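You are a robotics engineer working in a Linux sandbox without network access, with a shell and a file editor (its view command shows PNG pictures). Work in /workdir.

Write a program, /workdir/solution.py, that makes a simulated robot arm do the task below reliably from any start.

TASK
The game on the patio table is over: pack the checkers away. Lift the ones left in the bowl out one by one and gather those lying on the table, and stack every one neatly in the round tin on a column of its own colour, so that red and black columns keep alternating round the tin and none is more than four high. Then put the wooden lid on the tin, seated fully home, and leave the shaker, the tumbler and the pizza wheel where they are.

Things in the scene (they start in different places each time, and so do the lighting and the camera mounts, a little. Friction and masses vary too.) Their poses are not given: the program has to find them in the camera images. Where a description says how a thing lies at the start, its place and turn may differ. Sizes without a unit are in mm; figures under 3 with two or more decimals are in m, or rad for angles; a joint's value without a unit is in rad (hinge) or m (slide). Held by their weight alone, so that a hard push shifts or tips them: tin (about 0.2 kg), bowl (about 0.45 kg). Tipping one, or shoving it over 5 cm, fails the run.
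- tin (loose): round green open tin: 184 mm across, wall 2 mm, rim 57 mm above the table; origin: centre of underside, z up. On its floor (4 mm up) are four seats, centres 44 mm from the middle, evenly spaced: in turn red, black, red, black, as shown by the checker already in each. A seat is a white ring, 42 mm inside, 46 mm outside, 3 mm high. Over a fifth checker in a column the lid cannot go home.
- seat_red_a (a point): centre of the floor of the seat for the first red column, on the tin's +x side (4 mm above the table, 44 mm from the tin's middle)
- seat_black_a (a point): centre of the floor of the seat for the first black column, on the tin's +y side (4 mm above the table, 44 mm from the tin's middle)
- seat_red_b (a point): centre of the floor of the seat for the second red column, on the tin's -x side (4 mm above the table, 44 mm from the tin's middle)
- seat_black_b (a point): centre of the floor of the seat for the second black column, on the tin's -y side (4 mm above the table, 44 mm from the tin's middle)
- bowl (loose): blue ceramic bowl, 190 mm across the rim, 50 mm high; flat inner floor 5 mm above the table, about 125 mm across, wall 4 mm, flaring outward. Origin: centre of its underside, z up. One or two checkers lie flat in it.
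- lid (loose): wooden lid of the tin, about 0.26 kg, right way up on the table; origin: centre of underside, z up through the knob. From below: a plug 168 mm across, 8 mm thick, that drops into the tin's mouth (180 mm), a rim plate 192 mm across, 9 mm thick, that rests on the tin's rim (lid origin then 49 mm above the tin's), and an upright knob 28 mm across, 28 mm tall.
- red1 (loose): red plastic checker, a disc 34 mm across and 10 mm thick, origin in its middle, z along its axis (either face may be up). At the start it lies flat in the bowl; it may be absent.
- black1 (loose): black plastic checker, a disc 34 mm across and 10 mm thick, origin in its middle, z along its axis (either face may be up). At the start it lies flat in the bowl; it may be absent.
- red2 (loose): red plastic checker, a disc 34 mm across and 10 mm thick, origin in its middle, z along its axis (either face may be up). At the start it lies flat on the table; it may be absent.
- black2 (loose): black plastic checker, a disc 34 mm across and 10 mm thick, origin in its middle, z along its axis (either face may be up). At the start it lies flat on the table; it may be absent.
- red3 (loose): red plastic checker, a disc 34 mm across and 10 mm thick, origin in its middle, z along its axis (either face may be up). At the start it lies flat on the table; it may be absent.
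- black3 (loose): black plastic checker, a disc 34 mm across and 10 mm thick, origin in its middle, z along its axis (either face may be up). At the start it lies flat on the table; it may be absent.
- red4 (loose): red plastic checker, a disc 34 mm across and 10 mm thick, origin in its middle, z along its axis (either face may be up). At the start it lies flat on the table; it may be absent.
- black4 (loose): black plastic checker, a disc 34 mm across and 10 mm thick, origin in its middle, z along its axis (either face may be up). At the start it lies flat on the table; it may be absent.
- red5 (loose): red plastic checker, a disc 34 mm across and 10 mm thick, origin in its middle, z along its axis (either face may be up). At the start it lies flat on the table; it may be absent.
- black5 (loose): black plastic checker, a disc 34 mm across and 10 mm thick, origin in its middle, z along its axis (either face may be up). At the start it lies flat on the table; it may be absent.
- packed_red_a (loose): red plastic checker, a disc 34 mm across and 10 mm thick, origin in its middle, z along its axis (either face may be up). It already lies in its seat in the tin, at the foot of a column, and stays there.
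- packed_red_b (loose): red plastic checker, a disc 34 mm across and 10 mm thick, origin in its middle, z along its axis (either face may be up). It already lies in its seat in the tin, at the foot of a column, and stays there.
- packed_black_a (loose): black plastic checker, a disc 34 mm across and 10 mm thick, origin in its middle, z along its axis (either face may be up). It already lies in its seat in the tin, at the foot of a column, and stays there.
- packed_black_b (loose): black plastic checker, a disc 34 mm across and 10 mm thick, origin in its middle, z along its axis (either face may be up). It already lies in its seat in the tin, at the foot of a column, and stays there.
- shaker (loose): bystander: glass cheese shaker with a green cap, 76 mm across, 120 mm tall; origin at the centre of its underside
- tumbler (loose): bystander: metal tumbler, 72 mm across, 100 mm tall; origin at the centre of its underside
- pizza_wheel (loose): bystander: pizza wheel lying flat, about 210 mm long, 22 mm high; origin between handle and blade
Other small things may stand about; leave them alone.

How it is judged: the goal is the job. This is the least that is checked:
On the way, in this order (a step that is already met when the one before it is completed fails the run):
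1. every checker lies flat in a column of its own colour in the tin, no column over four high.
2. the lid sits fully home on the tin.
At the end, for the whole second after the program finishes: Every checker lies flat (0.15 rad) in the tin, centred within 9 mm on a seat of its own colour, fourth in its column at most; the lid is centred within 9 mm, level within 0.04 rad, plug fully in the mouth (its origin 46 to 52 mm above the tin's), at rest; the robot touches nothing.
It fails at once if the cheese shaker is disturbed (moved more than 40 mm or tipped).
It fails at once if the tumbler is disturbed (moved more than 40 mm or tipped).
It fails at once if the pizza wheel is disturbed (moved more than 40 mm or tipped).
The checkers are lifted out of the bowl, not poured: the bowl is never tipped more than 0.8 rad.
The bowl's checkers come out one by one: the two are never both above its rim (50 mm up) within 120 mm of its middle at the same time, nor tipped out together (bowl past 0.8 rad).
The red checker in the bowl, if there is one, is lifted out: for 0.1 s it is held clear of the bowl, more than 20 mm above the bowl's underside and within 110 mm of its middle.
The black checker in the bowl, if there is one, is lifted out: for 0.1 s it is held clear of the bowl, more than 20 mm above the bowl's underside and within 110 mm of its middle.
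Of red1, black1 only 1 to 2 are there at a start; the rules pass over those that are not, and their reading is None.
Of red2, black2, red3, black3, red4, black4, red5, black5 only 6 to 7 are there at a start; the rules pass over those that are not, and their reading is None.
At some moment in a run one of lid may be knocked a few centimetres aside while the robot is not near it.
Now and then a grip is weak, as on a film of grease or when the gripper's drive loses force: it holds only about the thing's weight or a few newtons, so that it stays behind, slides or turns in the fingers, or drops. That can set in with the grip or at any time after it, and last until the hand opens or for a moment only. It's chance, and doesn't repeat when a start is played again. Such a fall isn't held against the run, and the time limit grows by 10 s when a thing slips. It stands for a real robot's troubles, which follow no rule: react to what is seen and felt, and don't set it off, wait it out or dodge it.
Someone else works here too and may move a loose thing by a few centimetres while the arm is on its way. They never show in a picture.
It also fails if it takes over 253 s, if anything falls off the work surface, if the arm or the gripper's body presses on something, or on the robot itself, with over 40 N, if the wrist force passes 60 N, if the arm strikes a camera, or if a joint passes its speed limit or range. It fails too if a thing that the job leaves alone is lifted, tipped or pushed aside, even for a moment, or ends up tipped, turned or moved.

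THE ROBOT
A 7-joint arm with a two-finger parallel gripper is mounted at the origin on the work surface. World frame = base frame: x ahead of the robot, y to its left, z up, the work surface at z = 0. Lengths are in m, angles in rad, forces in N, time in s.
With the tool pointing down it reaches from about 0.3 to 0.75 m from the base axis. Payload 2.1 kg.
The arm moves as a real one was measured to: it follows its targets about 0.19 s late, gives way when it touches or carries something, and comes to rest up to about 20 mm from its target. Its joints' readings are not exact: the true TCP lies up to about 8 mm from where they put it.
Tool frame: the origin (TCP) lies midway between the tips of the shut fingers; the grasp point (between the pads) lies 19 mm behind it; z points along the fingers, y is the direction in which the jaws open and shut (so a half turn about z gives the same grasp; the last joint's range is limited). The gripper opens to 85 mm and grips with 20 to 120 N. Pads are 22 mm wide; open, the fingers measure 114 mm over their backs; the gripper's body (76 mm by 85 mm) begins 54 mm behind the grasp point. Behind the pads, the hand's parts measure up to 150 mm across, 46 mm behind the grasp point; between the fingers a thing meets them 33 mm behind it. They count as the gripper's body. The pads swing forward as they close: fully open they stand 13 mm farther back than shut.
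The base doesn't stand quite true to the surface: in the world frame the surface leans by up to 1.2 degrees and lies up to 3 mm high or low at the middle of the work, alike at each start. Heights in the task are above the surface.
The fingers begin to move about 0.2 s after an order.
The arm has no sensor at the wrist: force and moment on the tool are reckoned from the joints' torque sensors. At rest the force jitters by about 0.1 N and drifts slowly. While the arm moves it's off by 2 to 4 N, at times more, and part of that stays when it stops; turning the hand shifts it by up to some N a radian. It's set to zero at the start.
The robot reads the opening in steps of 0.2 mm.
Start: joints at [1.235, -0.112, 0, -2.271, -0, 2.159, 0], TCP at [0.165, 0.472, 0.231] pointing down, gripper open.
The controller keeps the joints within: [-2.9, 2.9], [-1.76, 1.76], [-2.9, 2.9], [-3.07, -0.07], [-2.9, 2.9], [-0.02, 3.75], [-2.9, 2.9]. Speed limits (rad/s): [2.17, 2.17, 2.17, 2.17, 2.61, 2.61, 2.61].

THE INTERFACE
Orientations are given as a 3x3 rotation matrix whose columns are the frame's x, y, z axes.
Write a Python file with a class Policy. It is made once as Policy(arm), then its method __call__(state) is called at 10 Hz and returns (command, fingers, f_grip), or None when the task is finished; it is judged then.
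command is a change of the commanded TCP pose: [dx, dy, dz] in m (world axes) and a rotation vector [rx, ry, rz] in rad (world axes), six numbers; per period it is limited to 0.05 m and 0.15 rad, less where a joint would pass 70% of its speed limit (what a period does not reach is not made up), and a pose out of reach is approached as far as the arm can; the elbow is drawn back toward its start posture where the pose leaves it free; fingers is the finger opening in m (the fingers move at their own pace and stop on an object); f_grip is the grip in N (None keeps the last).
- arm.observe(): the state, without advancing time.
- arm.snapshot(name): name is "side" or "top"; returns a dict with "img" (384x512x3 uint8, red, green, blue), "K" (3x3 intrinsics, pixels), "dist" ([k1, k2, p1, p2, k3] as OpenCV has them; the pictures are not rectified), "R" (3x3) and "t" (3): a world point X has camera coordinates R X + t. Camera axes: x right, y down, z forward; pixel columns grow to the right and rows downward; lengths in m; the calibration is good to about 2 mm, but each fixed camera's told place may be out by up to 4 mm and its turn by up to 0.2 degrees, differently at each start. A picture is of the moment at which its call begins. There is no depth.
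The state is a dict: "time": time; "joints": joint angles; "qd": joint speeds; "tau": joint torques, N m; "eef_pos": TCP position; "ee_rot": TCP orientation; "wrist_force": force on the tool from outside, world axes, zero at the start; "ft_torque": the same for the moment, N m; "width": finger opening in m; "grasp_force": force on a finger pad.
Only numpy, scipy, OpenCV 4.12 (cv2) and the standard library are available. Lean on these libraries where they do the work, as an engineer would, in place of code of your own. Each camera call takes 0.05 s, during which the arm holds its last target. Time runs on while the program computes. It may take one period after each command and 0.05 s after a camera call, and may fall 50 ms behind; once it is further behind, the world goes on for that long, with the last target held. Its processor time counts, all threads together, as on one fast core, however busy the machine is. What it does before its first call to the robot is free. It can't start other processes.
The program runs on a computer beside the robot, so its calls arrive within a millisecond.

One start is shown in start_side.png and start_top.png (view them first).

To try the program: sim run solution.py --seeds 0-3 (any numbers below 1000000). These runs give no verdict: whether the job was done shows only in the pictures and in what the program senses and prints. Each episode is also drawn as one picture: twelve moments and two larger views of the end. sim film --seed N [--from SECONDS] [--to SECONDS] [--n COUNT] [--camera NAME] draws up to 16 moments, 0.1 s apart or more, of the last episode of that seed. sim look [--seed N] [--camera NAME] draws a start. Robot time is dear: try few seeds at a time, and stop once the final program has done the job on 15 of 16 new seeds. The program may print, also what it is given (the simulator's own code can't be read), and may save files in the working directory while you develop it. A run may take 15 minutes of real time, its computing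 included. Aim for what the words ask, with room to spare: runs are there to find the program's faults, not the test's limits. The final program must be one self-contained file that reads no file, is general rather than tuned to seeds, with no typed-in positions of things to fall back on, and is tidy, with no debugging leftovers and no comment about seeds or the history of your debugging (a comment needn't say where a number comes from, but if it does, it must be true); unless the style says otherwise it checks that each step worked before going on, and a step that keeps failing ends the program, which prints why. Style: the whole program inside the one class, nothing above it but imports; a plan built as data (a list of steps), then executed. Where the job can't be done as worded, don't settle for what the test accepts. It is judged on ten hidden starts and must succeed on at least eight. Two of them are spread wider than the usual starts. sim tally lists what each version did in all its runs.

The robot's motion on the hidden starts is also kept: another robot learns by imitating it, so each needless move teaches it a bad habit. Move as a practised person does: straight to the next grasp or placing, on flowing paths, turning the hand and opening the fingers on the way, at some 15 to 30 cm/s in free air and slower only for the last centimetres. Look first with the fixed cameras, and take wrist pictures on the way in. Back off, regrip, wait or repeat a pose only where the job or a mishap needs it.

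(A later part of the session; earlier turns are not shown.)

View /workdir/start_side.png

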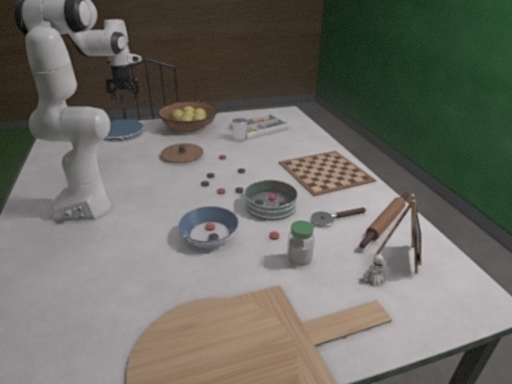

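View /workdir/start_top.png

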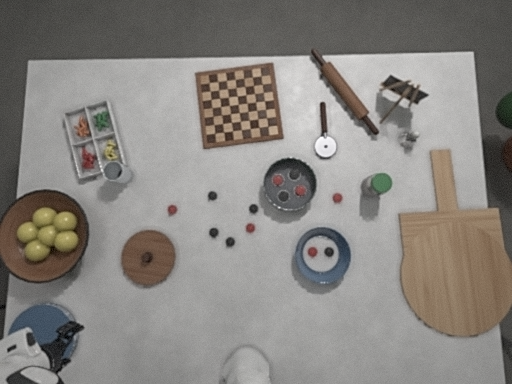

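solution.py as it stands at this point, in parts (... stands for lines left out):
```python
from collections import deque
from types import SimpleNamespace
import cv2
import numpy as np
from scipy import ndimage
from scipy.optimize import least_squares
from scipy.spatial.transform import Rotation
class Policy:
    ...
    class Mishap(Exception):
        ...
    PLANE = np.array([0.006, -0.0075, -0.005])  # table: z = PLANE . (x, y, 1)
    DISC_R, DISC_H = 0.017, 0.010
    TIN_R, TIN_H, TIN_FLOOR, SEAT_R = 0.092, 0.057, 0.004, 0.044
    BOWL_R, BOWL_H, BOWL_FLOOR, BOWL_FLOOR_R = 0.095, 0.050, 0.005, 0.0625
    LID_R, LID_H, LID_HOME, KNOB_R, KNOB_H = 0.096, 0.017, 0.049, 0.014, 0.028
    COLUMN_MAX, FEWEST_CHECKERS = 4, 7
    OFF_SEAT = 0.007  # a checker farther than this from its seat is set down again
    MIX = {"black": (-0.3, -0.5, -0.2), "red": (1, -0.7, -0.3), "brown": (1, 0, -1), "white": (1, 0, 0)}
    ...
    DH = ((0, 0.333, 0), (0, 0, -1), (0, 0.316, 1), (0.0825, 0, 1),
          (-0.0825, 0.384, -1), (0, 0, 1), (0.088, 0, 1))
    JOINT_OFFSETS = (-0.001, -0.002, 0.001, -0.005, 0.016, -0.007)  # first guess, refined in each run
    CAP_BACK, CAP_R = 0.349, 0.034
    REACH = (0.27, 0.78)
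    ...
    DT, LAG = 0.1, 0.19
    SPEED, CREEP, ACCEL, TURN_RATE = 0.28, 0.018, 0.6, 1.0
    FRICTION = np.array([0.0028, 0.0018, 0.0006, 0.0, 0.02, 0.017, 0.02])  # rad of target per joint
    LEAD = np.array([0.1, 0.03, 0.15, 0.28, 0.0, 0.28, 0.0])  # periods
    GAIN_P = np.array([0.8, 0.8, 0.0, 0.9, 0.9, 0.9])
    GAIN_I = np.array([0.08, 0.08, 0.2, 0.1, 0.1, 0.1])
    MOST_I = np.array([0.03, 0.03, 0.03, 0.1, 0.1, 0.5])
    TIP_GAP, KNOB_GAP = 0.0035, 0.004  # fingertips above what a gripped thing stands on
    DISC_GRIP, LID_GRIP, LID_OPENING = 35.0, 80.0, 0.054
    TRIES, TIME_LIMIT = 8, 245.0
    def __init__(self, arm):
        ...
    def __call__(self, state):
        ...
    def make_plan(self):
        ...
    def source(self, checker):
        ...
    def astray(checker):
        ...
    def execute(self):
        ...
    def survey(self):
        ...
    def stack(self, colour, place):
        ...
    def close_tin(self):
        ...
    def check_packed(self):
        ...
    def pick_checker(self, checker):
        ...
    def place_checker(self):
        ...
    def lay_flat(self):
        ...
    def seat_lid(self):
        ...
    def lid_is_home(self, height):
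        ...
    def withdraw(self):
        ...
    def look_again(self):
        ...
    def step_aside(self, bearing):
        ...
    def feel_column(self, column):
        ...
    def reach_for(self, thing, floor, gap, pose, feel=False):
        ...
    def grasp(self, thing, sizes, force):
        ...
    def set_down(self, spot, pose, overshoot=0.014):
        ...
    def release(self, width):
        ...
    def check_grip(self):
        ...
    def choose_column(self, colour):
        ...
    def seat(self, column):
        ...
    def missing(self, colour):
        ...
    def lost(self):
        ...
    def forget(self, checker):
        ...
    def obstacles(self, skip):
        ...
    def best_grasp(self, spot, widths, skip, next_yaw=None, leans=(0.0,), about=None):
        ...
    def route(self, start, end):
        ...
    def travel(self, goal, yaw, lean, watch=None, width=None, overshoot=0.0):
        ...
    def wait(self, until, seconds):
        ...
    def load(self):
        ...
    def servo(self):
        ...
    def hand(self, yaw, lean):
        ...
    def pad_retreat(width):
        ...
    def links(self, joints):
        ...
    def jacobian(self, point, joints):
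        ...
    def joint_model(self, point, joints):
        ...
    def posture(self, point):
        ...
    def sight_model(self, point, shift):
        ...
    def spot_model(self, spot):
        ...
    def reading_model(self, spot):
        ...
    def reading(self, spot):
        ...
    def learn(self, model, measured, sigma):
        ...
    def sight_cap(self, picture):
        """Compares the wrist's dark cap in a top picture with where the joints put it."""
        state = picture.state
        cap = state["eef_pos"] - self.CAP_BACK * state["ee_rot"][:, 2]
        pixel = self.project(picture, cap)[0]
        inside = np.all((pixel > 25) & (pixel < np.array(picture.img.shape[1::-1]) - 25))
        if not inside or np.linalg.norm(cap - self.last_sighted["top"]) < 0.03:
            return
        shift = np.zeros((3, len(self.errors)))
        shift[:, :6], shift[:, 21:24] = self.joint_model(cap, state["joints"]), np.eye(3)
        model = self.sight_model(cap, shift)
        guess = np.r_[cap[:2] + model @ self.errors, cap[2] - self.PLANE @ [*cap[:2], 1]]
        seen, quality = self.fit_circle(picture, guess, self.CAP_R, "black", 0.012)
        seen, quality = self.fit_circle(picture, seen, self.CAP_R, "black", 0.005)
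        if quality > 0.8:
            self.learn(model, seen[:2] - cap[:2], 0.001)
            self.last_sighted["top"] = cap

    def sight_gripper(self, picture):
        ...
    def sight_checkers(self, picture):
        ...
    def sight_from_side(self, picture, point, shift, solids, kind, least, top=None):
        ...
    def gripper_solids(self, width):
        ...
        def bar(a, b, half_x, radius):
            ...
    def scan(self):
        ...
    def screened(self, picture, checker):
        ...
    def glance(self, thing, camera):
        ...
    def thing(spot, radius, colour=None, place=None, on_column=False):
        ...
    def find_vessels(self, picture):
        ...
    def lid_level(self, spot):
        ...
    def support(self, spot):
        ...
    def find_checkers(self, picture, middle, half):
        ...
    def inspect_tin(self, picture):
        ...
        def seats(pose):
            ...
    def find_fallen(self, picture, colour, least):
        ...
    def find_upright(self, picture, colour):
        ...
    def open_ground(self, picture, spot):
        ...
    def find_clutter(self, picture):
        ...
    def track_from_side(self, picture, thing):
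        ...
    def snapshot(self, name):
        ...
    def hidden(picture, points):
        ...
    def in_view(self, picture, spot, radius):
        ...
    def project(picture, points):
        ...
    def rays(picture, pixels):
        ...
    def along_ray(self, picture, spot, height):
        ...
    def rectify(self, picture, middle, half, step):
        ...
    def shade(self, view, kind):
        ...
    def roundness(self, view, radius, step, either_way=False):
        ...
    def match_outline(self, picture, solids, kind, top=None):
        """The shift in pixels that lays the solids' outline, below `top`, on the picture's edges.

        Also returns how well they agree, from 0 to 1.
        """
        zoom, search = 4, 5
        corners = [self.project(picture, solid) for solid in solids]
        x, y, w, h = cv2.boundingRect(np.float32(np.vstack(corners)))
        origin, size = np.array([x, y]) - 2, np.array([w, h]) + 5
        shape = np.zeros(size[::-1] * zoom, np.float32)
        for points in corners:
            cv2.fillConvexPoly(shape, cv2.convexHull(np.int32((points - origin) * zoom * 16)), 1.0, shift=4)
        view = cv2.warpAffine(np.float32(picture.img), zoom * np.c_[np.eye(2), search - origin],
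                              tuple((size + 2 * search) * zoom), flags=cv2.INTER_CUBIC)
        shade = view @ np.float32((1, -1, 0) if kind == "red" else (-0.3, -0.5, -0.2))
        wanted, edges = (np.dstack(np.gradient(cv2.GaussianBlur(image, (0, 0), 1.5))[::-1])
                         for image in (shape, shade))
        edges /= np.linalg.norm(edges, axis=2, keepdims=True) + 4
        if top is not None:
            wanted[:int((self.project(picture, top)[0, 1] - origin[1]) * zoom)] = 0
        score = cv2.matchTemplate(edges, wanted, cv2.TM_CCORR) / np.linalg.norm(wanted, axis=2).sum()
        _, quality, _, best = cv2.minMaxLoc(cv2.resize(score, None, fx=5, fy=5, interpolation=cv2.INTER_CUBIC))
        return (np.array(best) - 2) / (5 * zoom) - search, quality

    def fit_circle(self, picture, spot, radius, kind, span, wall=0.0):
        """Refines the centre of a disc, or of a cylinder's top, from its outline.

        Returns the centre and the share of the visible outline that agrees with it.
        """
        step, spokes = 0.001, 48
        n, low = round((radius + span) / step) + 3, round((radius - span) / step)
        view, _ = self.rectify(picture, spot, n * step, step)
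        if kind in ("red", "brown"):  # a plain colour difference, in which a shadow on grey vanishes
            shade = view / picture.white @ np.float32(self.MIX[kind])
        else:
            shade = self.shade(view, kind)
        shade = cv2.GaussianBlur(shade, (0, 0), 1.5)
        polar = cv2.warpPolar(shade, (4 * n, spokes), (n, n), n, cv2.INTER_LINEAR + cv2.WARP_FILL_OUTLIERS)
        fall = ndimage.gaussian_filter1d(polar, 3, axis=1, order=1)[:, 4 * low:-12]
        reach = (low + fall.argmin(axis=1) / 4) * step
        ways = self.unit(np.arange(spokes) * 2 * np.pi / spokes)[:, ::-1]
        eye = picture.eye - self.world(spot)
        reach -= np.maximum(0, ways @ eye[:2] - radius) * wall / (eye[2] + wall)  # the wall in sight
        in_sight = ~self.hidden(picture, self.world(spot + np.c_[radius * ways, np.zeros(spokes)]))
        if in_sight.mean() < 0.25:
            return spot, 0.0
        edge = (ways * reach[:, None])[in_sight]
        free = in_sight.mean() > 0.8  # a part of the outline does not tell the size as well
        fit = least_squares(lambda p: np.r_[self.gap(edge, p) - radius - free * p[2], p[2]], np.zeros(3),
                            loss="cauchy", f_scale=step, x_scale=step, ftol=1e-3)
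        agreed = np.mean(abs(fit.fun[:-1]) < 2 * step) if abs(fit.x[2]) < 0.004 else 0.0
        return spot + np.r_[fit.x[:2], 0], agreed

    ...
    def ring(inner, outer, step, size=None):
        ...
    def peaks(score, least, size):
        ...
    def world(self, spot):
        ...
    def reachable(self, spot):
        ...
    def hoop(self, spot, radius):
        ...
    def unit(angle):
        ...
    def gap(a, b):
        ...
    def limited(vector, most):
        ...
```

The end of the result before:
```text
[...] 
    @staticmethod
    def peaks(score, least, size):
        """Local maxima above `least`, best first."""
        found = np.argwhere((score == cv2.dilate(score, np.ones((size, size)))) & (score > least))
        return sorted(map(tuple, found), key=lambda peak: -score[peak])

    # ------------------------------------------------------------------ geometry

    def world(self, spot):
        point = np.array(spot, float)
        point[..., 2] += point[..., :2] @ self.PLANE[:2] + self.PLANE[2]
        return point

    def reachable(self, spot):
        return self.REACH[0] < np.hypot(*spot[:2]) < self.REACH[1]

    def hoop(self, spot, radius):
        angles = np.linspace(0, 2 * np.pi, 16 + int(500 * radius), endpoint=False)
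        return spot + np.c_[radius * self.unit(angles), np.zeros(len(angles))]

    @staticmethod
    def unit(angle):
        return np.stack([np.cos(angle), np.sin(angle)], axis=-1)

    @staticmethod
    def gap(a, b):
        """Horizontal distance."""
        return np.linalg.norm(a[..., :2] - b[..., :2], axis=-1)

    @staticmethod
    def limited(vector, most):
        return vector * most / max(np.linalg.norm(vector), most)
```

```bash
cd /workdir && sed -n 300,356p solution.py; echo ......; sed -n 866,968p solution.py
```

```bash
cd /workdir/dev && ls; cat ed.py go.py wrap.py lh.py lv.py tr.py fin.py; ls ../data | head -80; nproc
```

```text

    def step_aside(self, bearing):
        goal = np.r_[0.4 * self.unit(bearing), 0.12]
        yaw = np.clip(self.ref[3], bearing - 2.4, bearing + 2.4)
        yield from self.travel(lambda: goal, yaw, self.ref[4] if self.held else 0.0)
        yield from self.wait(lambda: self.gap(self.state["eef_pos"], goal) < 0.015, 1.0)

    def feel_column(self, column):
        """Counts a column by touching its top with the shut fingers."""
        pose = self.best_grasp(self.seat(column), (0.0,), column)
        above, column.brushed = self.seat(column) + [0, 0, self.DISC_H], False
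        early = yield from self.travel(lambda: self.reading(above), pose.yaw, 0.0, watch=self.tin,
                                       width=0.0, overshoot=0.03)
        if early is not None and abs(early - round(early / self.DISC_H) * self.DISC_H) < 0.004 and early < 0.015:
            column.count, column.checked = max(1, column.count + 1 + round(early / self.DISC_H)), False

    # ------------------------------------------------------------------ handling

    def reach_for(self, thing, floor, gap, pose, feel=False):
        """Brings the open fingers round a thing, to close `gap` above the level `floor` on it.

        Feels for that level if asked to, or while its height is uncertain. Returns its height.
        """
        corner = 0.011 * abs(np.sin(pose.lean))  # a leaning pad's low corner
        touch = floor + corner - self.pad_retreat(pose.width)
        hold = floor + corner + gap - self.pad_retreat(2 * self.DISC_R)
        row = self.reading_model(thing.spot)[2]
        doubt = np.sqrt(row @ self.cov @ row)
        calibrate = not feel and not thing.on_column and doubt > (0.0007 if thing is self.lid else 0.0013)
        level = touch if feel or calibrate else hold
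        early = yield from self.travel(
            lambda: self.reading(thing.spot + [0, 0, level]), pose.yaw, pose.lean, watch=thing,
            width=pose.width, overshoot=0.03 if feel else 0.02 if calibrate else 0.0)
        if feel and early is not None and (thing is self.lid or early < 0.007):
            thing.spot[2] += early
        elif calibrate and early is not None and early < 0.003 + 2.5 * doubt:
            self.learn(row[None], [row @ self.errors + early], 0.0005)
        elif feel or calibrate or early is not None and early > 0.002:
            self.unsure_at = thing.spot
            raise self.Mishap("the fingers did not come down where expected")
        elif early is not None:
            hold += 0.003
        self.pressing = False
        goal = self.reading(thing.spot + [0, 0, hold])
        self.ref[:3] = goal
        yield from self.wait(lambda: -0.004 < self.state["eef_pos"][2] - goal[2] < 0.0025
                             and self.gap(self.state["eef_pos"], goal) < 0.003, 0.8)
        if self.state["eef_pos"][2] > goal[2] + 0.003:
            self.unsure_at = thing.spot
            raise self.Mishap("the fingers are held up")
        return thing.spot[2] + floor

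    def grasp(self, thing, sizes, force):
        """Closes on a thing, looking round meanwhile, and notes where it sits in the hand."""
        self.fingers, self.grip = 0.0, force
        yield
        if thing is not self.lid:
......
                                                self.DISC_R - 0.002, colour, 0.006)
                if quality > (0.5 if colour == "red" else 0.7) and all(self.gap(spot, c.spot) > 0.02 for c in checkers):
                    same = [c for c in self.loose if c.colour == colour and self.gap(c.spot, spot) < 0.003]
                    checkers += same[:1] or [self.thing([*spot[:2], floor], self.DISC_R, colour, place)]
        return checkers

    def inspect_tin(self, picture):
        """Locates the seats from the columns, and lists checkers that lie wrongly in the tin."""
        tin = self.tin
        covered = self.held is not self.lid and self.gap(self.lid.spot, tin.spot) < 0.17
        if covered or not self.in_view(picture, tin.spot, self.TIN_R - 0.005):
            return
        first = not self.columns
        self.columns = self.columns or [
            SimpleNamespace(colour=colour, angle=k * np.pi / 2, count=1, checked=True, brushed=False)
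            for k, colour in enumerate(("red", "black") * 2)]
        angles = np.array([c.angle for c in self.columns])

        def seats(pose):
            return pose[..., None, :2] + self.SEAT_R * self.unit(pose[..., 2:] + angles)

        # Coarse search for the pattern of four columns.
        step, half = 0.002, 0.09
        poses = np.mgrid[-0.012:0.012:9j, -0.012:0.012:9j, -1.55:1.55:45j].reshape(3, -1).T + [0, 0, tin.turn]
        kernel = self.ring(0.0, 0.014, step, 0.025) - self.ring(0.02, 0.025, step)
        score = 0.0
        for column, places in zip(self.columns, seats(poses).transpose(1, 2, 0)):
            view, _ = self.rectify(picture, np.r_[tin.spot[:2], self.seat(column)[2]], half, step)
            contrast = cv2.filter2D(self.shade(view, column.colour), -1, kernel)
            weight = 2.0 if column.colour == "red" else 1.0
            score = score + weight * ndimage.map_coordinates(contrast, (places + half) / step, order=1)
        pose = poses[score.argmax()] + [*tin.spot[:2], 0]

        # The top of each column, then the tin's pose that explains them best.
        tops, quality = map(np.array, zip(*(
            self.fit_circle(picture, np.r_[xy, self.seat(c)[2] - 0.002], self.DISC_R, c.colour, 0.008,
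                            wall=(c.count - 1) * self.DISC_H * (c.colour == "black"))
            for c, xy in zip(self.columns, seats(pose)))))
        weights = (quality ** 2 + 0.01) * [1.0 if c.count == 1 else 0.5 if c.checked else 0.2 for c in self.columns]
        pose = least_squares(lambda p: ((seats(p) - tops[:, :2]) * weights[:, None]).ravel(), pose,
                             loss="soft_l1", f_scale=0.0005, x_scale=[1, 1, 20]).x
        if first or np.sort(self.gap(tops, seats(np.r_[tin.spot[:2], tin.turn])))[1] > 0.003:
            tin.spot, tin.turn, tin.side = np.r_[pose[:2], 0.0], pose[2], None

        for column, top, sure in zip(self.columns, tops, quality > 0.55):
            listed = any(c.place == "tin" and self.gap(c.spot, top) < 0.03 for c in self.loose)
            extra = self.missing(column.colour) > 0  # then it is a dropped one, not yet counted
            if self.gap(top, self.seat(column)) > self.OFF_SEAT and sure and not listed and (extra or column.count > 1):
                column.count -= not extra
                self.loose.append(self.thing([*top[:2], self.seat(column)[2]], self.DISC_R, column.colour, "tin", True))
            column.checked = True
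        if self.lost() or any(map(self.astray, self.loose)):
            return
        # Only red is looked for unprompted: a column's shadow passes for a black checker.
        fallen = [] if first else self.find_fallen(picture, "red", 0.3)
        for checker in fallen:
            tall = [c for c in self.columns if c.colour == "red" and c.count > 1]
            if tall:
                min(tall, key=lambda c: self.gap(self.seat(c), checker.spot)).count -= 1
            self.loose.append(checker)
        if not fallen:
            self.tidy_tin = (picture, tin.spot)

    def find_fallen(self, picture, colour, least):
        """A checker that is in the tin now, on no column of its colour, and was not there before."""
        if not self.in_view(picture, self.tin.spot, self.TIN_R - 0.005):
            return []
        step, level = 0.002, [0, 0, self.TIN_FLOOR + self.DISC_H]
        view, spots = self.rectify(picture, self.tin.spot + level, 0.11, step)
        before, _ = self.rectify(self.tidy_tin[0], self.tidy_tin[1] + level, 0.11, step)
        inside = np.float32(self.gap(spots, self.tin.spot) < self.TIN_R - 0.004)
        core, ring = self.ring(0.0, 0.014, step), self.ring(0.02, 0.026, step)
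        now, then = (cv2.filter2D(shade, -1, core)
                     - cv2.filter2D(shade * inside, -1, ring) / (cv2.filter2D(inside, -1, ring) + 1e-4)
                     for shade in (self.shade(view, colour), self.shade(before, colour)))
        contrast = np.minimum(now, now - then) * (1.5 if colour == "red" else 1.0)
        contrast[self.gap(spots, self.tin.spot) > self.TIN_R - self.DISC_R + 0.004] = 0
        for spot in self.empty_spots:
            contrast[self.gap(spots, spot) < 0.01] /= 2
        for column in self.columns:
            distance = self.gap(spots, self.seat(column))
            if column.colour == colour:
                contrast[distance < 0.022] = 0
            elif colour == "black" and self.shade(view, "red")[distance < 0.01].mean() < picture.redness + 0.15:
                contrast[distance < 0.012] += 1  # the red column's top is covered
        for peak in self.peaks(contrast, least, 11)[:1]:
            under = [self.seat(c)[2] for c in self.columns if self.gap(self.seat(c), spots[peak]) < 0.018]
            floor = max(under, default=self.TIN_FLOOR)
            top = self.along_ray(picture, spots[peak], floor + 0.008)
            top, _ = self.fit_circle(picture, top, self.DISC_R, colour, 0.005)
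            return [self.thing([*top[:2], floor], self.DISC_R, colour, "tin", bool(under))]
        return []

    def find_upright(self, picture, colour):
        """A checker standing on its edge: a short bar of its colour on plain ground."""
        step = 0.002
        view, spots = self.rectify(picture, np.array([0.45, 0.0, self.DISC_R]), (0.34, 0.66), step)
        shade, redness = self.shade(view, colour), self.shade(view, "red") - picture.redness
        contrast = cv2.filter2D(shade, -1, self.ring(0.0, 0.006, step, 0.026) - self.ring(0.021, 0.026, step))
        for peak in self.peaks(contrast, 0.15 if colour == "red" else 0.45, 21):
            spot = spots[peak]
            if (not self.open_ground(picture, spot) or not self.in_view(picture, spot, 0.035)
                    or self.gap(spot, np.vstack([self.clutter, *self.empty_spots])).min() < 0.02
```

```text
a.png
b.png
cap.py
clr.py
cs.py
cs2.py
dep.py
ed.py
ev.py
exp1.py
fin.py
fr.py
go.py
grab.log
grab.py
lh.py
logged.py
lv.py
mfit.py
mime.py
off.py
opt.py
ov.py
per.py
pv.py
side0.png
side12.png
solA.py
sur.npy
sur.py
t.png
top0.png
top12.png
tr.py
tune.py
tv.py
util.py
v.png
v3.png
wrap.py
def rep(*pairs):
    s=open('/workdir/solution.py').read()
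    for a,b in zip(pairs[::2],pairs[1::2]):
        assert s.count(a)==1,(s.count(a),a)
        s=s.replace(a,b)
    open('/workdir/solution.py','w').write(s)
def method(name,new):
    import re
    s=open('/workdir/solution.py').read()
    i=s.index('    def %s('%name); m=re.search(r'\n    (def |@|# ---)',s[i:])
    open('/workdir/solution.py','w').write(s[:i]+(new.strip('\n')+'\n' if new else '')+s[i+m.start()+(0 if new else 1):])
import sys,subprocess,re,os,pickle
open('/workdir/dev/logged.py','w').write(open('/workdir/solution.py').read()+'\nFAULT=%s\n'%os.environ.get('FAULT','[]')+open('/workdir/dev/wrap.py').read())
out=subprocess.run(['sim','run','dev/logged.py','--seeds',sys.argv[1]],cwd='/workdir',capture_output=True,text=True)
for l in (out.stdout+out.stderr).splitlines():
    m=re.match(r'seed (\d+)',l)
    if m: s=int(m[1])
    if l.endswith('.pkl'):
        fn='/workdir/data/r%d.pkl'%s; os.rename(l.strip(),fn)
        for e in pickle.load(open(fn,'rb'))[2]:
            if re.search(sys.argv[2] if len(sys.argv)>2 else '.',e): print('      ',e)
    else: print(l)

import pickle,time as _t
Base=Policy
np.set_printoptions(precision=1,suppress=True,linewidth=200)
class Policy(Base):
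    def __init__(s,arm):
        super().__init__(arm); s.L=[]; s.P=[]; s.E=[]; s.nplace=0
    def say(s,*a): s.E.append('%.1f '%s.state['time']+' '.join(str(x) for x in a))
    def snapshot(s,n):
        p=super().snapshot(n); s.P.append(dict(vars(p),name=n,held=s.held is not None,tin=None if s.tin is None else np.r_[s.tin.spot[:2],s.tin.turn],counts=[c.count for c in s.columns])); return p
    def learn(s,m,z,sig):
        if len(m)==1: s.say('touch innov',(z-m@s.errors)*1e3)
        super().learn(m,z,sig)
    def best_grasp(s,*a,**k):
        r=super().best_grasp(*a,**k); s.say('pose',a[0]*1e3,'yaw %.2f lean %.1f w %.0f room %.1f'%(r.yaw,r.lean,r.width*1e3,r.room*1e3)); return r
    def grasp(s,t,*a):
        s.say('close',t.colour,t.place,(s.state['eef_pos']-s.reading(t.spot))*1e3)
        yield from super().grasp(t,*a); s.say('held',t.in_hand*1e3,round(s.state['width']*1e3,1),round(s.state['grasp_force'],1))
    def set_down(s,spot,*a):
        s.nplace+=1
        e=yield from super().set_down(spot,*a)
        s.say('down early',e and round(e*1e3,1),'err',(s.state['eef_pos']+s.state['ee_rot']@s.held.in_hand-s.reading(spot()))[:2]*1e3,'corr',(s.reading(spot())-s.world(spot()))*1e3,'load',s.load()); return e
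    def inspect_tin(s,p):
        b=[c.checked for c in s.columns]; t=s.tin.spot.copy(); super().inspect_tin(p)
        if b!=[c.checked for c in s.columns]: s.say('COLS',*[(c.colour[0]+str(c.count)+('*' if b and not b[i] else '')+str((s.fit_circle(p,s.seat(c)-[0,0,.002],.017,c.colour,.008,wall=(c.count-1)*.01)[0]-s.seat(c))[:2]*1e3)) for i,c in enumerate(s.columns)])
        if s.gap(t,s.tin.spot)>0: s.say('TIN shift',(s.tin.spot-t)*1e3)
    def scan(s):
        p=super().scan(); s.say('scan' if not s.clutter.size or s.missing('red')==0==s.missing('black') else 'MISSING %d %d'%(s.missing('red'),s.missing('black')),*[c.colour[0]+c.place[:2] for c in s.loose]); return p
    def track_from_side(s,p,t):
        r=super().track_from_side(p,t)
        if r is not None and s.gap(r,t.spot)>.005: s.say('SIDE',t.colour,(r-t.spot)*1e3)
        return r
    def __call__(s,st):
        try: r=super().__call__(st)
        except Exception:
            import traceback; print(traceback.format_exc()); r=None
        s.L.append(dict(st,ref=s.ref.copy(),cmd=s.command.copy(),trim=s.trim.copy(),fingers=s.fingers))
        if r is None:
            s.snapshot('top'); s.snapshot('side')
            for p in s.P: p['img']=cv2.imencode('.jpg',p['img'],[1,98,cv2.IMWRITE_JPEG_SAMPLING_FACTOR,cv2.IMWRITE_JPEG_SAMPLING_FACTOR_444])[1]
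            s.P=s.P if len(s.P)<330 else s.P[:2]+s.P[-328:]
            fn='/workdir/data/g%d.pkl'%_t.time_ns(); pickle.dump((s.L,s.P,s.E),open(fn,'wb')); print(fn)
        elif FAULT: r=s.fault(r)
        return r
    hit=None
    def fault(s,r):
        for i,(n,d,z) in enumerate(FAULT):
            if n==s.nplace and s.held is not None and s.gap(s.state['eef_pos'],s.tin.spot)<d and z[0]<s.state['eef_pos'][2]<z[1]:
                FAULT[i]=(-1,d,z); s.hit=(s.state['time'],s.held.size); s.say('INJECT')
        if s.hit and s.state['time']<s.hit[0]+.25: return r[0],s.hit[1]+.005,r[2]
        return r
import sys,re; sys.path.insert(0,'/workdir')
from util import *
import solution
from types import SimpleNamespace as N
np.set_printoptions(precision=1)
ls=solution.least_squares;last=[0]
def f(*a,**k): last[0]=ls(*a,**k);return last[0]
solution.least_squares=f
p=solution.Policy(None)
for r in sys.argv[1:]:
    L,P,E=loadrun(r);i=[k for k,e in enumerate(E) if 'close None' in e][0];h=[e for e in E[i:] if 'held' in e][0];dn=[e for e in E[i:] if 'down' in e][0]
    ih=np.array(re.search(r'\[(.*?)\]',h)[1].split(),float)/1e3;co=np.array(re.search(r'corr \[(.*?)\]',dn)[1].split(),float)/1e3
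    pic=N(**P[0]);q=solution.Policy(None);q.find_vessels(pic);q.fit_circle(pic,q.lid.spot+[0,0,.017],.096,'brown',.008);print(r,dn[:40],'dr %.1f'%(last[0].x[2]*1e3),end=' ')
    for d in P:
        st=d['state']
        if d['name']=='top' and float(h.split()[0])<st['time']<float(dn.split()[0])+.3:
            pic=N(**d);pic.spheres=pic.spheres[:-7];s=st['eef_pos']+st['ee_rot']@ih-co;s[2]+=.017-p.PLANE@[*s[:2],1]
            t,_=p.fit_circle(pic,s,.095,'brown',.014);t,k=p.fit_circle(pic,t,.095,'brown',.007);print((t-s)[:2]*1e3,'%.1f/%d'%(k,len(last[0].fun)),end=' ')
    print()
import sys; sys.path.insert(0,'/workdir')
from util import *
from solution import Policy
from types import SimpleNamespace as N
p=Policy(None);o=[]
for a in sys.argv[1:]:
    r,n,t=a.split(':');P=[d for d in loadrun(r)[1][2:] if d['name']==n];d=min(P,key=lambda d:abs(d['state']['time']-float(t)));pic=N(**d);c=np.r_[d['tin'][:2],0]
    u=p.project(pic,p.world(c+[0,0,.045]))[0];Z=7
    im=cv2.resize(cv2.getRectSubPix(pic.img,(67,67),tuple(u)),None,fx=Z,fy=Z,interpolation=cv2.INTER_CUBIC);im=(np.clip(im/200,0,1)**.8*255).astype('uint8')
    for h,R in((0,.092),(.066,.096),(.094,.014)) if float(t)>5 else ((0,.092),(.057,.092)):
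        for v in p.project(pic,p.world(p.hoop(c+[0,0,h],R))): cv2.circle(im,tuple(((v-u+33.5)*Z).astype(int)),1,(255,255,0),-1)
    if n=='top' and float(t)>5: s,q=p.fit_circle(pic,c+[0,0,.066],.095,'brown',.012);print(a,(s-c)*1e3,q)
    cv2.putText(im,a,(3,16),0,.6,(255,255,0),2);o.append(im)
cv2.imwrite('v.png',np.vstack([np.hstack(o[i:i+4]) for i in range(0,len(o),4)])[...,::-1])
from util import *
import sys
from scipy.spatial.transform import Rotation as Ro
np.set_printoptions(precision=1,floatmode='fixed',sign=' ')
L,P,E=pickle.load(open('../data/r%s.pkl'%sys.argv[1],'rb'))
for l in L:
    if float(sys.argv[2])<=l['time']<=float(sys.argv[3]):
        print('%.2f'%l['time'],l['ref'][:3]*1e3,(l['eef_pos']-l['ref'][:3])*1e3,l['trim'][:3]*1e3,l['ee_rot'][:2,2]*1e3,'fz%.1f w%.1f g%.1f'%(l['wrist_force'][2],l['width']*1e3,l['grasp_force']))
import sys; sys.path.insert(0,'/workdir')
from util import *
from solution import Policy
from types import SimpleNamespace as N
p=Policy(None);o=[]
for r in sys.argv[1:]:
    L,P,E=loadrun(r);t=min([float(e.split()[0]) for e in E if 'close None' in e]+[999])
    d=[d for d in P[2:] if d['name']=='top' and d['state']['time']<t+1 and p.in_view(N(**d),np.r_[d['tin'][:2],0],.087)][-1];c=np.r_[d['tin'][:2],.034]
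    v=p.rectify(N(**d),c,.1,.0008)[0];v=(np.clip(v/170,0,1)**.8*255).astype('uint8')[::-1,::-1].copy()
    for k in range(4):
        s=p.along_ray(N(**d),np.r_[c[:2]+.044*p.unit(d['tin'][2]+k*np.pi/2),.004+.01*d['counts'][k]],.034);cv2.circle(v,tuple((125-(s-c)[1::-1]/.0008).round().astype(int)),2,(255,255,0),-1)
    cv2.putText(v,r,(3,14),0,.5,(0,0,255),2)
    pic=N(**P[-1]);u=p.project(pic,p.world(c+[0,0,.012]))[0];w=cv2.resize(cv2.getRectSubPix(pic.img,(63,63),tuple(u)),(251,251),interpolation=cv2.INTER_CUBIC);o.append(np.hstack([v,w]))
while len(o)%4:o.append(o[0]*0)
cv2.imwrite('v.png',np.vstack([np.hstack(o[i:i+4]) for i in range(0,len(o),4)])[...,::-1])
exp1.pkl
m1799222564106363325.pkl
m1799222570316705937.pkl
m1799222674295407528.pkl
r0.pkl
r1.pkl
r10.pkl
r100.pkl
r101.pkl
r102.pkl
r103.pkl
r104.pkl
r105.pkl
r106.pkl
r107.pkl
r108.pkl
r109.pkl
r11.pkl
r110.pkl
r111.pkl
r12.pkl
r13.pkl
r14.pkl
r2.pkl
r3.pkl
r4.pkl
r5.pkl
r6.pkl
r7.pkl
r8.pkl
r9.pkl
ra.pkl
rb.pkl
rx0.pkl
rx1.pkl
rx2.pkl
rx3.pkl
rx4.pkl
rx5.pkl
s0.pkl
s1.pkl
s10.pkl
s11.pkl
s12.pkl
s13.pkl
s14.pkl
s15.pkl
s16.pkl
s17.pkl
s18.pkl
s19.pkl
s2.pkl
s20.pkl
s21.pkl
s22.pkl
s23.pkl
s3.pkl
s4.pkl
s5.pkl
s6.pkl
s7.pkl
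s8.pkl
s9.pkl
4
```

```bash
cd /workdir/dev && cat util.py; for s in 100 101 102 103 104 105 106 107 108 109 110 111; do python3 - $s <<'E'
import sys,pickle
L,P,E=pickle.load(open('../data/r%s.pkl'%sys.argv[1],'rb'))
i=[k for k,e in enumerate(E) if 'close None' in e][0]
print(sys.argv[1],[e for e in E[:i] if 'pose' in e][-1][:50],'|',E[i+1][:45],'| tin',(P[-1]['tin'][:2]*1e3).round())
print('     ',[e for e in E[i:] if 'down' in e][0])
E
done; OPENBLAS_NUM_THREADS=1 python3 lh.py 100 101 102 103 104 105 106 107 108 109 110 111
```

View /workdir/start_side.png

```text
import pickle,cv2,numpy as np
np.set_printoptions(precision=4,suppress=True,linewidth=160)
def load(s): return pickle.load(open('/workdir/data/s%d.pkl'%s,'rb'))
def proj(c,X):
    X=np.asarray(X,float); p=X@c['R'].T+c['t']; x=p[...,:2]/p[...,2:]; r=(x**2).sum(-1,keepdims=True)
    x=x*(1+c['dist'][0]*r); return x*[c['K'][0,0],c['K'][1,1]]+c['K'][:2,2]
def ortho(c,img,z,x0=0.2,x1=0.85,y0=-.6,y1=.55,res=.001):
    xs=np.arange(x1,x0,-res); ys=np.arange(y1,y0,-res)
    X=np.stack(np.broadcast_arrays(xs[:,None],ys[None],z),-1)
    u=proj(c,X).astype(np.float32)
    return cv2.remap(img,u[...,0],u[...,1],cv2.INTER_CUBIC)
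DH=[(0,.333,0),(0,0,-1),(0,.316,1),(.0825,0,1),(-.0825,.384,-1),(0,0,1),(.088,0,1)]
def fk(q):
    T=np.eye(4);o=[]
    for (a,d,k),t in zip(DH,q):
        ca,sa=(1,0) if k==0 else (0,k); c,s=np.cos(t),np.sin(t)
        T=T@np.array([[c,-s,0,a],[s*ca,c*ca,-sa,-sa*d],[s*sa,c*sa,ca,ca*d],[0,0,0,1]]);o.append(T)
    return o
def loadrun(s):
    L,P,E=pickle.load(open('/workdir/data/r%s.pkl'%s,'rb'))
    for p in P:
        if p['img'].ndim==1: p['img']=cv2.imdecode(p['img'],1)
    return L,P,E
100 69.6 pose [559.6 412.8  21. ] yaw 1.84 lean 0.0 w  | 75.9 held [ 0.8 -0.  18.4] 26.3 60.6 | tin [584. -20.]
      80.6 down early -3.1 err [0.8 1.6] corr [6.2 1.5 2.7] load [-0.1  0.5  1.7  0.2  0.2  0.1]
101 64.4 pose [ 383.4 -361.1   21. ] yaw -1.00 lean 0. | 69.9 held [ 0.5  0.  18.5] 26.3 60.2 | tin [654.  21.]
      74.3 down early -1.3 err [-1.  -3.1] corr [ 4.3 -3.7  2.6] load [-0.4 -0.4  3.5 -0.4  0.2 -0.1]
102 60.0 pose [ 368.3 -326.    21. ] yaw 0.24 lean 0.0 | 65.7 held [-0.3  0.  18.5] 26.3 61.0 | tin [637.  40.]
      70.9 down early -8.6 err [ 0.5 -1.5] corr [ 1.1 -5.   2.2] load [-1.2  0.6  3.5  0.   0.1  0. ]
103 64.5 pose [434.5 380.   21. ] yaw 0.72 lean 0.0 w  | 70.6 held [ 0.1 -0.  17.6] 26.3 62.2 | tin [ 668. -126.]
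      75.9 down early -1.5 err [-0.9  0.7] corr [ 3.5 -6.3  2.5] load [ 1.1  1.2  3.   0.2 -0.1  0.3]
104 63.5 pose [397.2 273.9  21. ] yaw -0.76 lean 0.0 w | 68.0 held [-2.8  0.  20.9] 26.3 57.3 | tin [655. -63.]
      72.1 down early -2.5 err [-0.8  1.3] corr [ 9.1 -4.8  2.5] load [ 0.8 -1.1  2.6 -0.2  0.2  0.1]
105 59.0 pose [ 350.1 -348.9   21. ] yaw -1.50 lean 0. | 64.6 held [ 1.   0.  18.5] 26.3 60.4 | tin [654.  -7.]
      69.0 down early -2.5 err [-0.9 -3.3] corr [ 1.  -8.   2.5] load [-0.6  0.2  1.8 -0.1  0.1 -0.1]
106 54.2 pose [470.7 210.8  21. ] yaw 1.30 lean 0.0 w  | 59.4 held [ 0.7 -0.  17.8] 26.3 62.0 | tin [657. -32.]
      63.4 down early -7.7 err [-0.9  1.7] corr [ 6.6 -1.1  2.3] load [-0.9 -0.3  3.1 -0.3  0.3 -0.1]
107 58.8 pose [ 364.3 -328.4   21. ] yaw -1.61 lean 0. | 64.0 held [ 1.  -0.  18.5] 26.3 60.5 | tin [ 629. -122.]
      68.0 down early -8.9 err [-0.3 -1.9] corr [ 6.1 -1.1  2.7] load [-0.1  0.   1.7  0.  -0.  -0.1]
108 61.6 pose [ 550.7 -395.3   21. ] yaw -2.30 lean 0. | 68.0 held [ 0.2  0.  18.5] 26.3 60.1 | tin [590.  37.]
      72.5 down early 0.7 err [ 1.1 -2.9] corr [ 6.4 -1.4  2.3] load [-0.6  2.1  4.5  0.5  0.1  0. ]
109 59.9 pose [375.7 272.   21. ] yaw 0.63 lean 0.0 w  | 65.2 held [-0.3 -0.  17.6] 26.3 62.3 | tin [602.  -7.]
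      69.3 down early -7.2 err [-0.5  2.4] corr [4.4 2.4 2.6] load [-1.2  1.4  3.2 -0.1  0.3  0. ]
110 63.6 pose [397.5 307.   21. ] yaw 1.54 lean 0.0 w  | 67.8 held [ 2.2 -0.  20.4] 26.3 58.5 | tin [555.  90.]
      71.5 down early -8.3 err [-0.7  0.5] corr [11.  -2.   2.4] load [-0.1 -1.8  1.8  0.   0.2 -0.2]
111 65.7 pose [393.8 332.2  21. ] yaw 1.02 lean 0.0 w  | 71.1 held [ 1.3 -0.  17.7] 26.3 62.1 | tin [632.  14.]
      75.5 down early -7.2 err [-0.8  1.8] corr [ 5.  -1.7  2.5] load [ 0.2  2.   2.  -0.3  0.2 -0. ]
100 80.6 down early -3.1 err [0.8 1.6] corr  dr 0.2 [-3.4 -3. ] 0.7/24 [-3.3 -3.4] 0.6/24 [-2.5 -2.2] 0.7/25 [-2.9  3.2] 0.8/23 [-3.1  4.1] 0.8/21 [-1.2  4.6] 0.5/17 [0. 0.] 0.0/17 [0. 0.] 0.0/17 
101 74.3 down early -1.3 err [-1.  -3.1] cor dr -0.2 [4.7 1.9] 0.9/20 [4.9 0.5] 0.5/20 [3.6 1.4] 0.7/20 [ 1.7 -1.3] 1.0/15 [0. 0.] 0.0/15 [0. 0.] 0.0/15 [0. 0.] 0.0/15 
102 70.9 down early -8.6 err [ 0.5 -1.5] cor dr -0.6 [1. 6.] 0.5/18 [1.8 2. ] 0.6/18 [0.9 3.1] 0.8/17 [0.5 1.8] 0.6/15 [0. 0.] 0.0/15 [0. 0.] 0.0/15 [0. 0.] 0.0/15 
103 75.9 down early -1.5 err [-0.9  0.7] cor dr -0.9 [-0.5 -5.1] 1.0/23 [-1.7 -3.6] 0.9/23 [-1.1 -2.5] 0.9/23 [-1.3 -0.8] 0.8/20 [-0.6  2.2] 0.9/16 [0. 0.] 0.0/16 [0. 0.] 0.0/16 [0. 0.] 0.0/16 
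104 72.1 down early -2.5 err [-0.8  1.3] cor dr -2.4 [-5.2  0.5] 0.7/24 [-6.5 -2.1] 0.6/23 [-7.2  1. ] 0.7/24 [-7.8  1.7] 0.0/14 [0. 0.] 0.0/14 [0. 0.] 0.0/14 [0. 0.] 0.0/14 
105 69.0 down early -2.5 err [-0.9 -3.3] cor dr -1.9 [1.9 3.1] 0.5/19 [3.4 4.1] 0.7/20 [1.4 1.5] 0.7/19 [-1.6  0.3] 1.0/16 [0. 0.] 0.0/16 [0. 0.] 0.0/16 [0. 0.] 0.0/16 
106 63.4 down early -7.7 err [-0.9  1.7] cor dr -1.6 [-0.5 -5.6] 0.7/22 [-1.4 -4.9] 0.8/22 [ 0.2 -3.2] 0.7/20 [ 1.6 -2.4] 0.6/17 [0. 0.] 0.0/17 [0. 0.] 0.0/17 
107 68.0 down early -8.9 err [-0.3 -1.9] cor dr -2.0 [0.7 3.6] 0.7/16 [0.5 2.2] 0.6/17 [2.  3.4] 0.8/16 [0. 0.] 0.0/16 [0. 0.] 0.0/16 [0. 0.] 0.0/16 
108 72.5 down early 0.7 err [ 1.1 -2.9] corr dr -1.3 [0. 0.] 0.0/49 [0. 0.] 0.0/49 [0. 0.] 0.0/49 [0. 0.] 0.0/49 [0. 0.] 0.0/49 [0. 0.] 0.0/49 [0. 0.] 0.0/49 [0. 0.] 0.0/49 
109 69.3 down early -7.2 err [-0.5  2.4] cor dr -0.4 [ 1.4 -4.6] 0.7/22 [ 0.7 -4.7] 0.8/23 [-1.1 -3. ] 0.8/23 [-0.1 -0.2] 0.8/19 [1.6 0.5] 0.6/16 [0.1 1.5] 0.9/13 
110 71.5 down early -8.3 err [-0.7  0.5] cor dr -2.4 [-0.2 -2.7] 0.6/22 [ 0.6 -2.8] 0.8/22 [-0.9 -1.1] 0.9/22 [ 1.2 -0.2] 0.6/19 [-2.6  0.6] 0.8/16 
111 75.5 down early -7.2 err [-0.8  1.8] cor dr -1.0 [ 0.9 -5.6] 0.8/24 [ 0.  -5.5] 0.7/24 [ 0.9 -3.8] 0.8/25 [ 0.2 -2.2] 1.0/22 [-0.7  0.6] 0.5/15 [2.1 1.4] 1.0/13
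```

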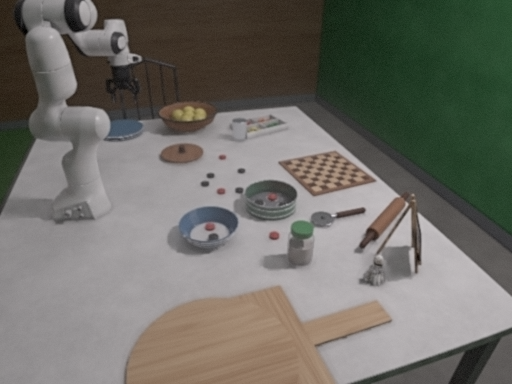

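```bash
cd /workdir/dev && python3 - <<'E'
from ed import *
rep('''        shade = view @ np.float32((1, -1, 0) if kind == "red" else (-0.3, -0.5, -0.2))
''','''        shade = view @ np.float32(self.MIX["black"] if kind == "black" else (1, -1, 0))
''','''        seen, quality = self.fit_circle(picture, guess, self.CAP_R, "black", 0.012)
        seen, quality = self.fit_circle(picture, seen, self.CAP_R, "black", 0.005)
''','''        seen, quality = self.fit_circle(picture, guess, self.CAP_R, "black", 0.012)
        seen, quality = self.fit_circle(picture, seen, self.CAP_R, "black", 0.005)
''','''        in_sight = ~self.hidden(picture, self.world(spot + np.c_[radius * ways, np.zeros(spokes)]))
''','''        in_sight = np.ones(spokes, bool)
        if radius > self.CAP_R:  # smaller things are only fitted when in full view
            in_sight = ~self.hidden(picture, self.world(spot + np.c_[radius * ways, np.zeros(spokes)]))
''')
E
cat > ls.py <<'E'
import sys,re; sys.path.insert(0,'/workdir')
from util import *
import solution
from types import SimpleNamespace as N
np.set_printoptions(precision=1,floatmode='fixed',sign=' ')
p=solution.Policy(None)
KIND=sys.argv[1]
def mm(pic,s,solid,kind):
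    pt=p.world(s);J=(p.project(pic,pt+.001*np.eye(3))-p.project(pic,pt)).T
    d,q=p.match_outline(pic,[p.world(np.vstack([p.hoop(s+[0,0,h],R) for h,R in solid]))],kind)
    return np.linalg.solve(J[:,:2],d),q
LID=((.008,.096),(.017,.096));TIN=((0,.092),(.057,.092))
for r in sys.argv[2:]:
    L,P,E=loadrun(r);i=[k for k,e in enumerate(E) if 'close None' in e][0];h=[e for e in E[i:] if 'held' in e][0];dn=[e for e in E[i:] if 'down' in e][0]
    ih=np.array(re.search(r'\[(.*?)\]',h)[1].split(),float)/1e3;co=np.array(re.search(r'corr \[(.*?)\]',dn)[1].split(),float)/1e3
    t0,t1=float(h.split()[0]),float(dn.split()[0]);S=[d for d in P if d['name']=='side']
    print(r,dn[:38],'tilt',[l for l in L if l['time']<t1-.3][-1]['ee_rot'][:2,2]*1e3,'\n  tin',end=' ')
    for d in [d for d in S if d['state']['time']<t0+1][-3:]:
        v,q=mm(N(**d),np.r_[d['tin'][:2],0],TIN,'black');print(v,'%.2f'%q,end=' ')
    print('\n  lid',end=' ')
    for d in [d for d in S if t0<d['state']['time']<t1][-6:]:
        st=d['state'];s=st['eef_pos']+st['ee_rot']@ih-co;s[2]-=p.PLANE@[*s[:2],1]
        w,q=mm(N(**d),s,LID,KIND);print(w-v,'%.2f'%q,end=' ')
    d=S[-1];w,q=mm(N(**d),np.r_[d['tin'][:2],.049],LID,KIND);print(' home',w-v,'%.2f'%q)
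E
OPENBLAS_NUM_THREADS=1 python3 ls.py brown 100 101 102 103 104 105 106 107 108 109 110 111
```

```text
100 80.6 down early -3.1 err [0.8 1.6] cor tilt [ 3.3 -0.1] 
  tin [-5.1 -4.8] 0.55 [-5.1 -4.8] 0.55 [-5.1 -4.8] 0.55 
  lid [ -1.7 -10.8] 0.13 [-3.2  8.8] 0.16 [  1.5  15.7] 0.15 [  1.7  16.3] 0.15 [-1.3  4.1] 0.16 [-3.7 -0.7] 0.16  home [ 3.8  2.5] 0.20
101 74.3 down early -1.3 err [-1.  -3.1] c tilt [  5.6 -17.5] 
  tin [ -4.9 -11.7] 0.57 [ -4.9 -11.7] 0.57 [ -5.1 -11.6] 0.55 
  lid [ 4.4  2.5] 0.23 [ 4.3  3.0] 0.23 [ 2.7  0.5] 0.25 [-1.6 -7.9] 0.22 [-1.8 -6.1] 0.21 [-2.6 -7.8] 0.23  home [ 6.2  1.0] 0.25
102 70.9 down early -8.6 err [ 0.5 -1.5] c tilt [  6.2 -14.5] 
  tin [-11.6 -16.8] 0.56 [-11.6 -16.8] 0.53 [-11.5 -16.4] 0.50 
  lid [ 3.2  7.8] 0.18 [  5.7  14.1] 0.15 [ 0.3 -0.8] 0.19 [-1.5 -2.7] 0.18 [-1.7  1.6] 0.17 [-4.4 -4.5] 0.18  home [ 1.2  1.6] 0.20
103 75.9 down early -1.5 err [-0.9  0.7] c tilt [ 5.1 -3.4] 
  tin [-1.7  3.3] 0.54 [-2.0  3.4] 0.55 [-1.5  3.3] 0.56 
  lid [-0.3 16.0] 0.21 [-1.0 14.5] 0.21 [  2.2  14.5] 0.19 [  5.9  14.9] 0.14 [ 10.7  13.4] 0.13 [-7.0  1.8] 0.13  home [ 2.2  3.1] 0.19
104 72.1 down early -2.5 err [-0.8  1.3] c tilt [ 4.5 -2.9] 
  tin [ 1.3 -3.9] 0.57 [ 1.8 -3.7] 0.57 [ 1.8 -3.7] 0.57 
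  lid [-3.7  6.3] 0.20 [-1.6 11.7] 0.22 [-2.5 11.5] 0.21 [-4.9  6.9] 0.23 [-3.2  6.9] 0.21 [-2.4  6.2] 0.21  home [ 2.3  4.9] 0.24
105 69.0 down early -2.5 err [-0.9 -3.3] c tilt [  5.6 -17.2] 
  tin [ -4.3 -16.8] 0.63 [ -4.2 -16.4] 0.62 [ -4.2 -16.4] 0.62 
  lid [ 3.2  6.1] 0.20 [  4.8  10.5] 0.21 [ 8.7 -1.1] 0.21 [ 2.1  3.6] 0.16 [-1.7 -2.1] 0.17 [-0.6  4.1] 0.18  home [ 7.3  8.2] 0.21
106 63.4 down early -7.7 err [-0.9  1.7] c tilt [ 6.1 -1.4] 
  tin [-5.3 -8.3] 0.53 [-5.5 -8.3] 0.53 [-4.9 -8.5] 0.53 
  lid [ 1.0 -3.9] 0.14 [ 1.9  6.5] 0.14 [ 1.2  5.9] 0.16 [ 0.6 -0.2] 0.17 [ 3.8  4.7] 0.16 [ 3.8  7.2] 0.15  home [ 5.5  9.1] 0.18
107 68.0 down early -8.9 err [-0.3 -1.9] c tilt [  4.3 -13.6] 
  tin [-3.6 -3.5] 0.58 [-3.8 -3.5] 0.59 [-4.2 -3.4] 0.59 
  lid [ 4.4  6.2] 0.21 [ 3.3  5.1] 0.21 [ 3.6  5.5] 0.23 [ 2.7  3.1] 0.23 [-2.4 -4.6] 0.17 [ 1.3  1.9] 0.17  home [-3.4 -3.1] 0.23
108 72.5 down early 0.7 err [ 1.1 -2.9] co tilt [  3.8 -14.6] 
  tin [ 5.6  0.2] 0.25 [ 7.6 -0.0] 0.19 [ 0.5 -3.3] 0.36 
  lid [  8.2  16.1] 0.12 [  0.6  21.5] 0.10 [ 0.0  7.2] 0.14 [ 0.5  7.7] 0.15 [-0.2  8.9] 0.16 [-0.1 13.4] 0.14  home [ 18.6  29.7] 0.13
109 69.3 down early -7.2 err [-0.5  2.4] c tilt [ 5.4 -0.7] 
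  tin [ 2.7  6.4] 0.56 [ 3.3  5.8] 0.56 [ 3.3  6.2] 0.56 
  lid [ 1.1  6.1] 0.17 [-1.5  1.3] 0.18 [-0.3  7.1] 0.18 [-0.3  4.1] 0.18 [-1.9  4.0] 0.18 [-2.6  0.1] 0.18  home [-1.2  5.0] 0.22
110 71.5 down early -8.3 err [-0.7  0.5] c tilt [ 3.6 -6.0] 
  tin [  3.4 -15.5] 0.62 [  3.2 -15.4] 0.62 [  3.2 -15.4] 0.63 
  lid [ 4.5 -1.2] 0.18 [ 0.1 -3.7] 0.18 [ 0.2 -3.7] 0.19 [-1.8 -0.7] 0.21 [-1.8 -0.3] 0.17 [-2.0 -2.8] 0.19  home [-0.2 -0.9] 0.23
111 75.5 down early -7.2 err [-0.8  1.8] c tilt [ 5.6  1.3] 
  tin [ 0.6  3.0] 0.58 [ 0.6  3.0] 0.58 [ 0.8  2.9] 0.58 
  lid [-2.2 -0.3] 0.20 [ 0.2  0.1] 0.22 [ 0.1 -1.9] 0.23 [ 1.2 -1.9] 0.21 [ 1.1  1.0] 0.21 [-1.7 -3.8] 0.21  home [ 2.4  1.7] 0.26
```

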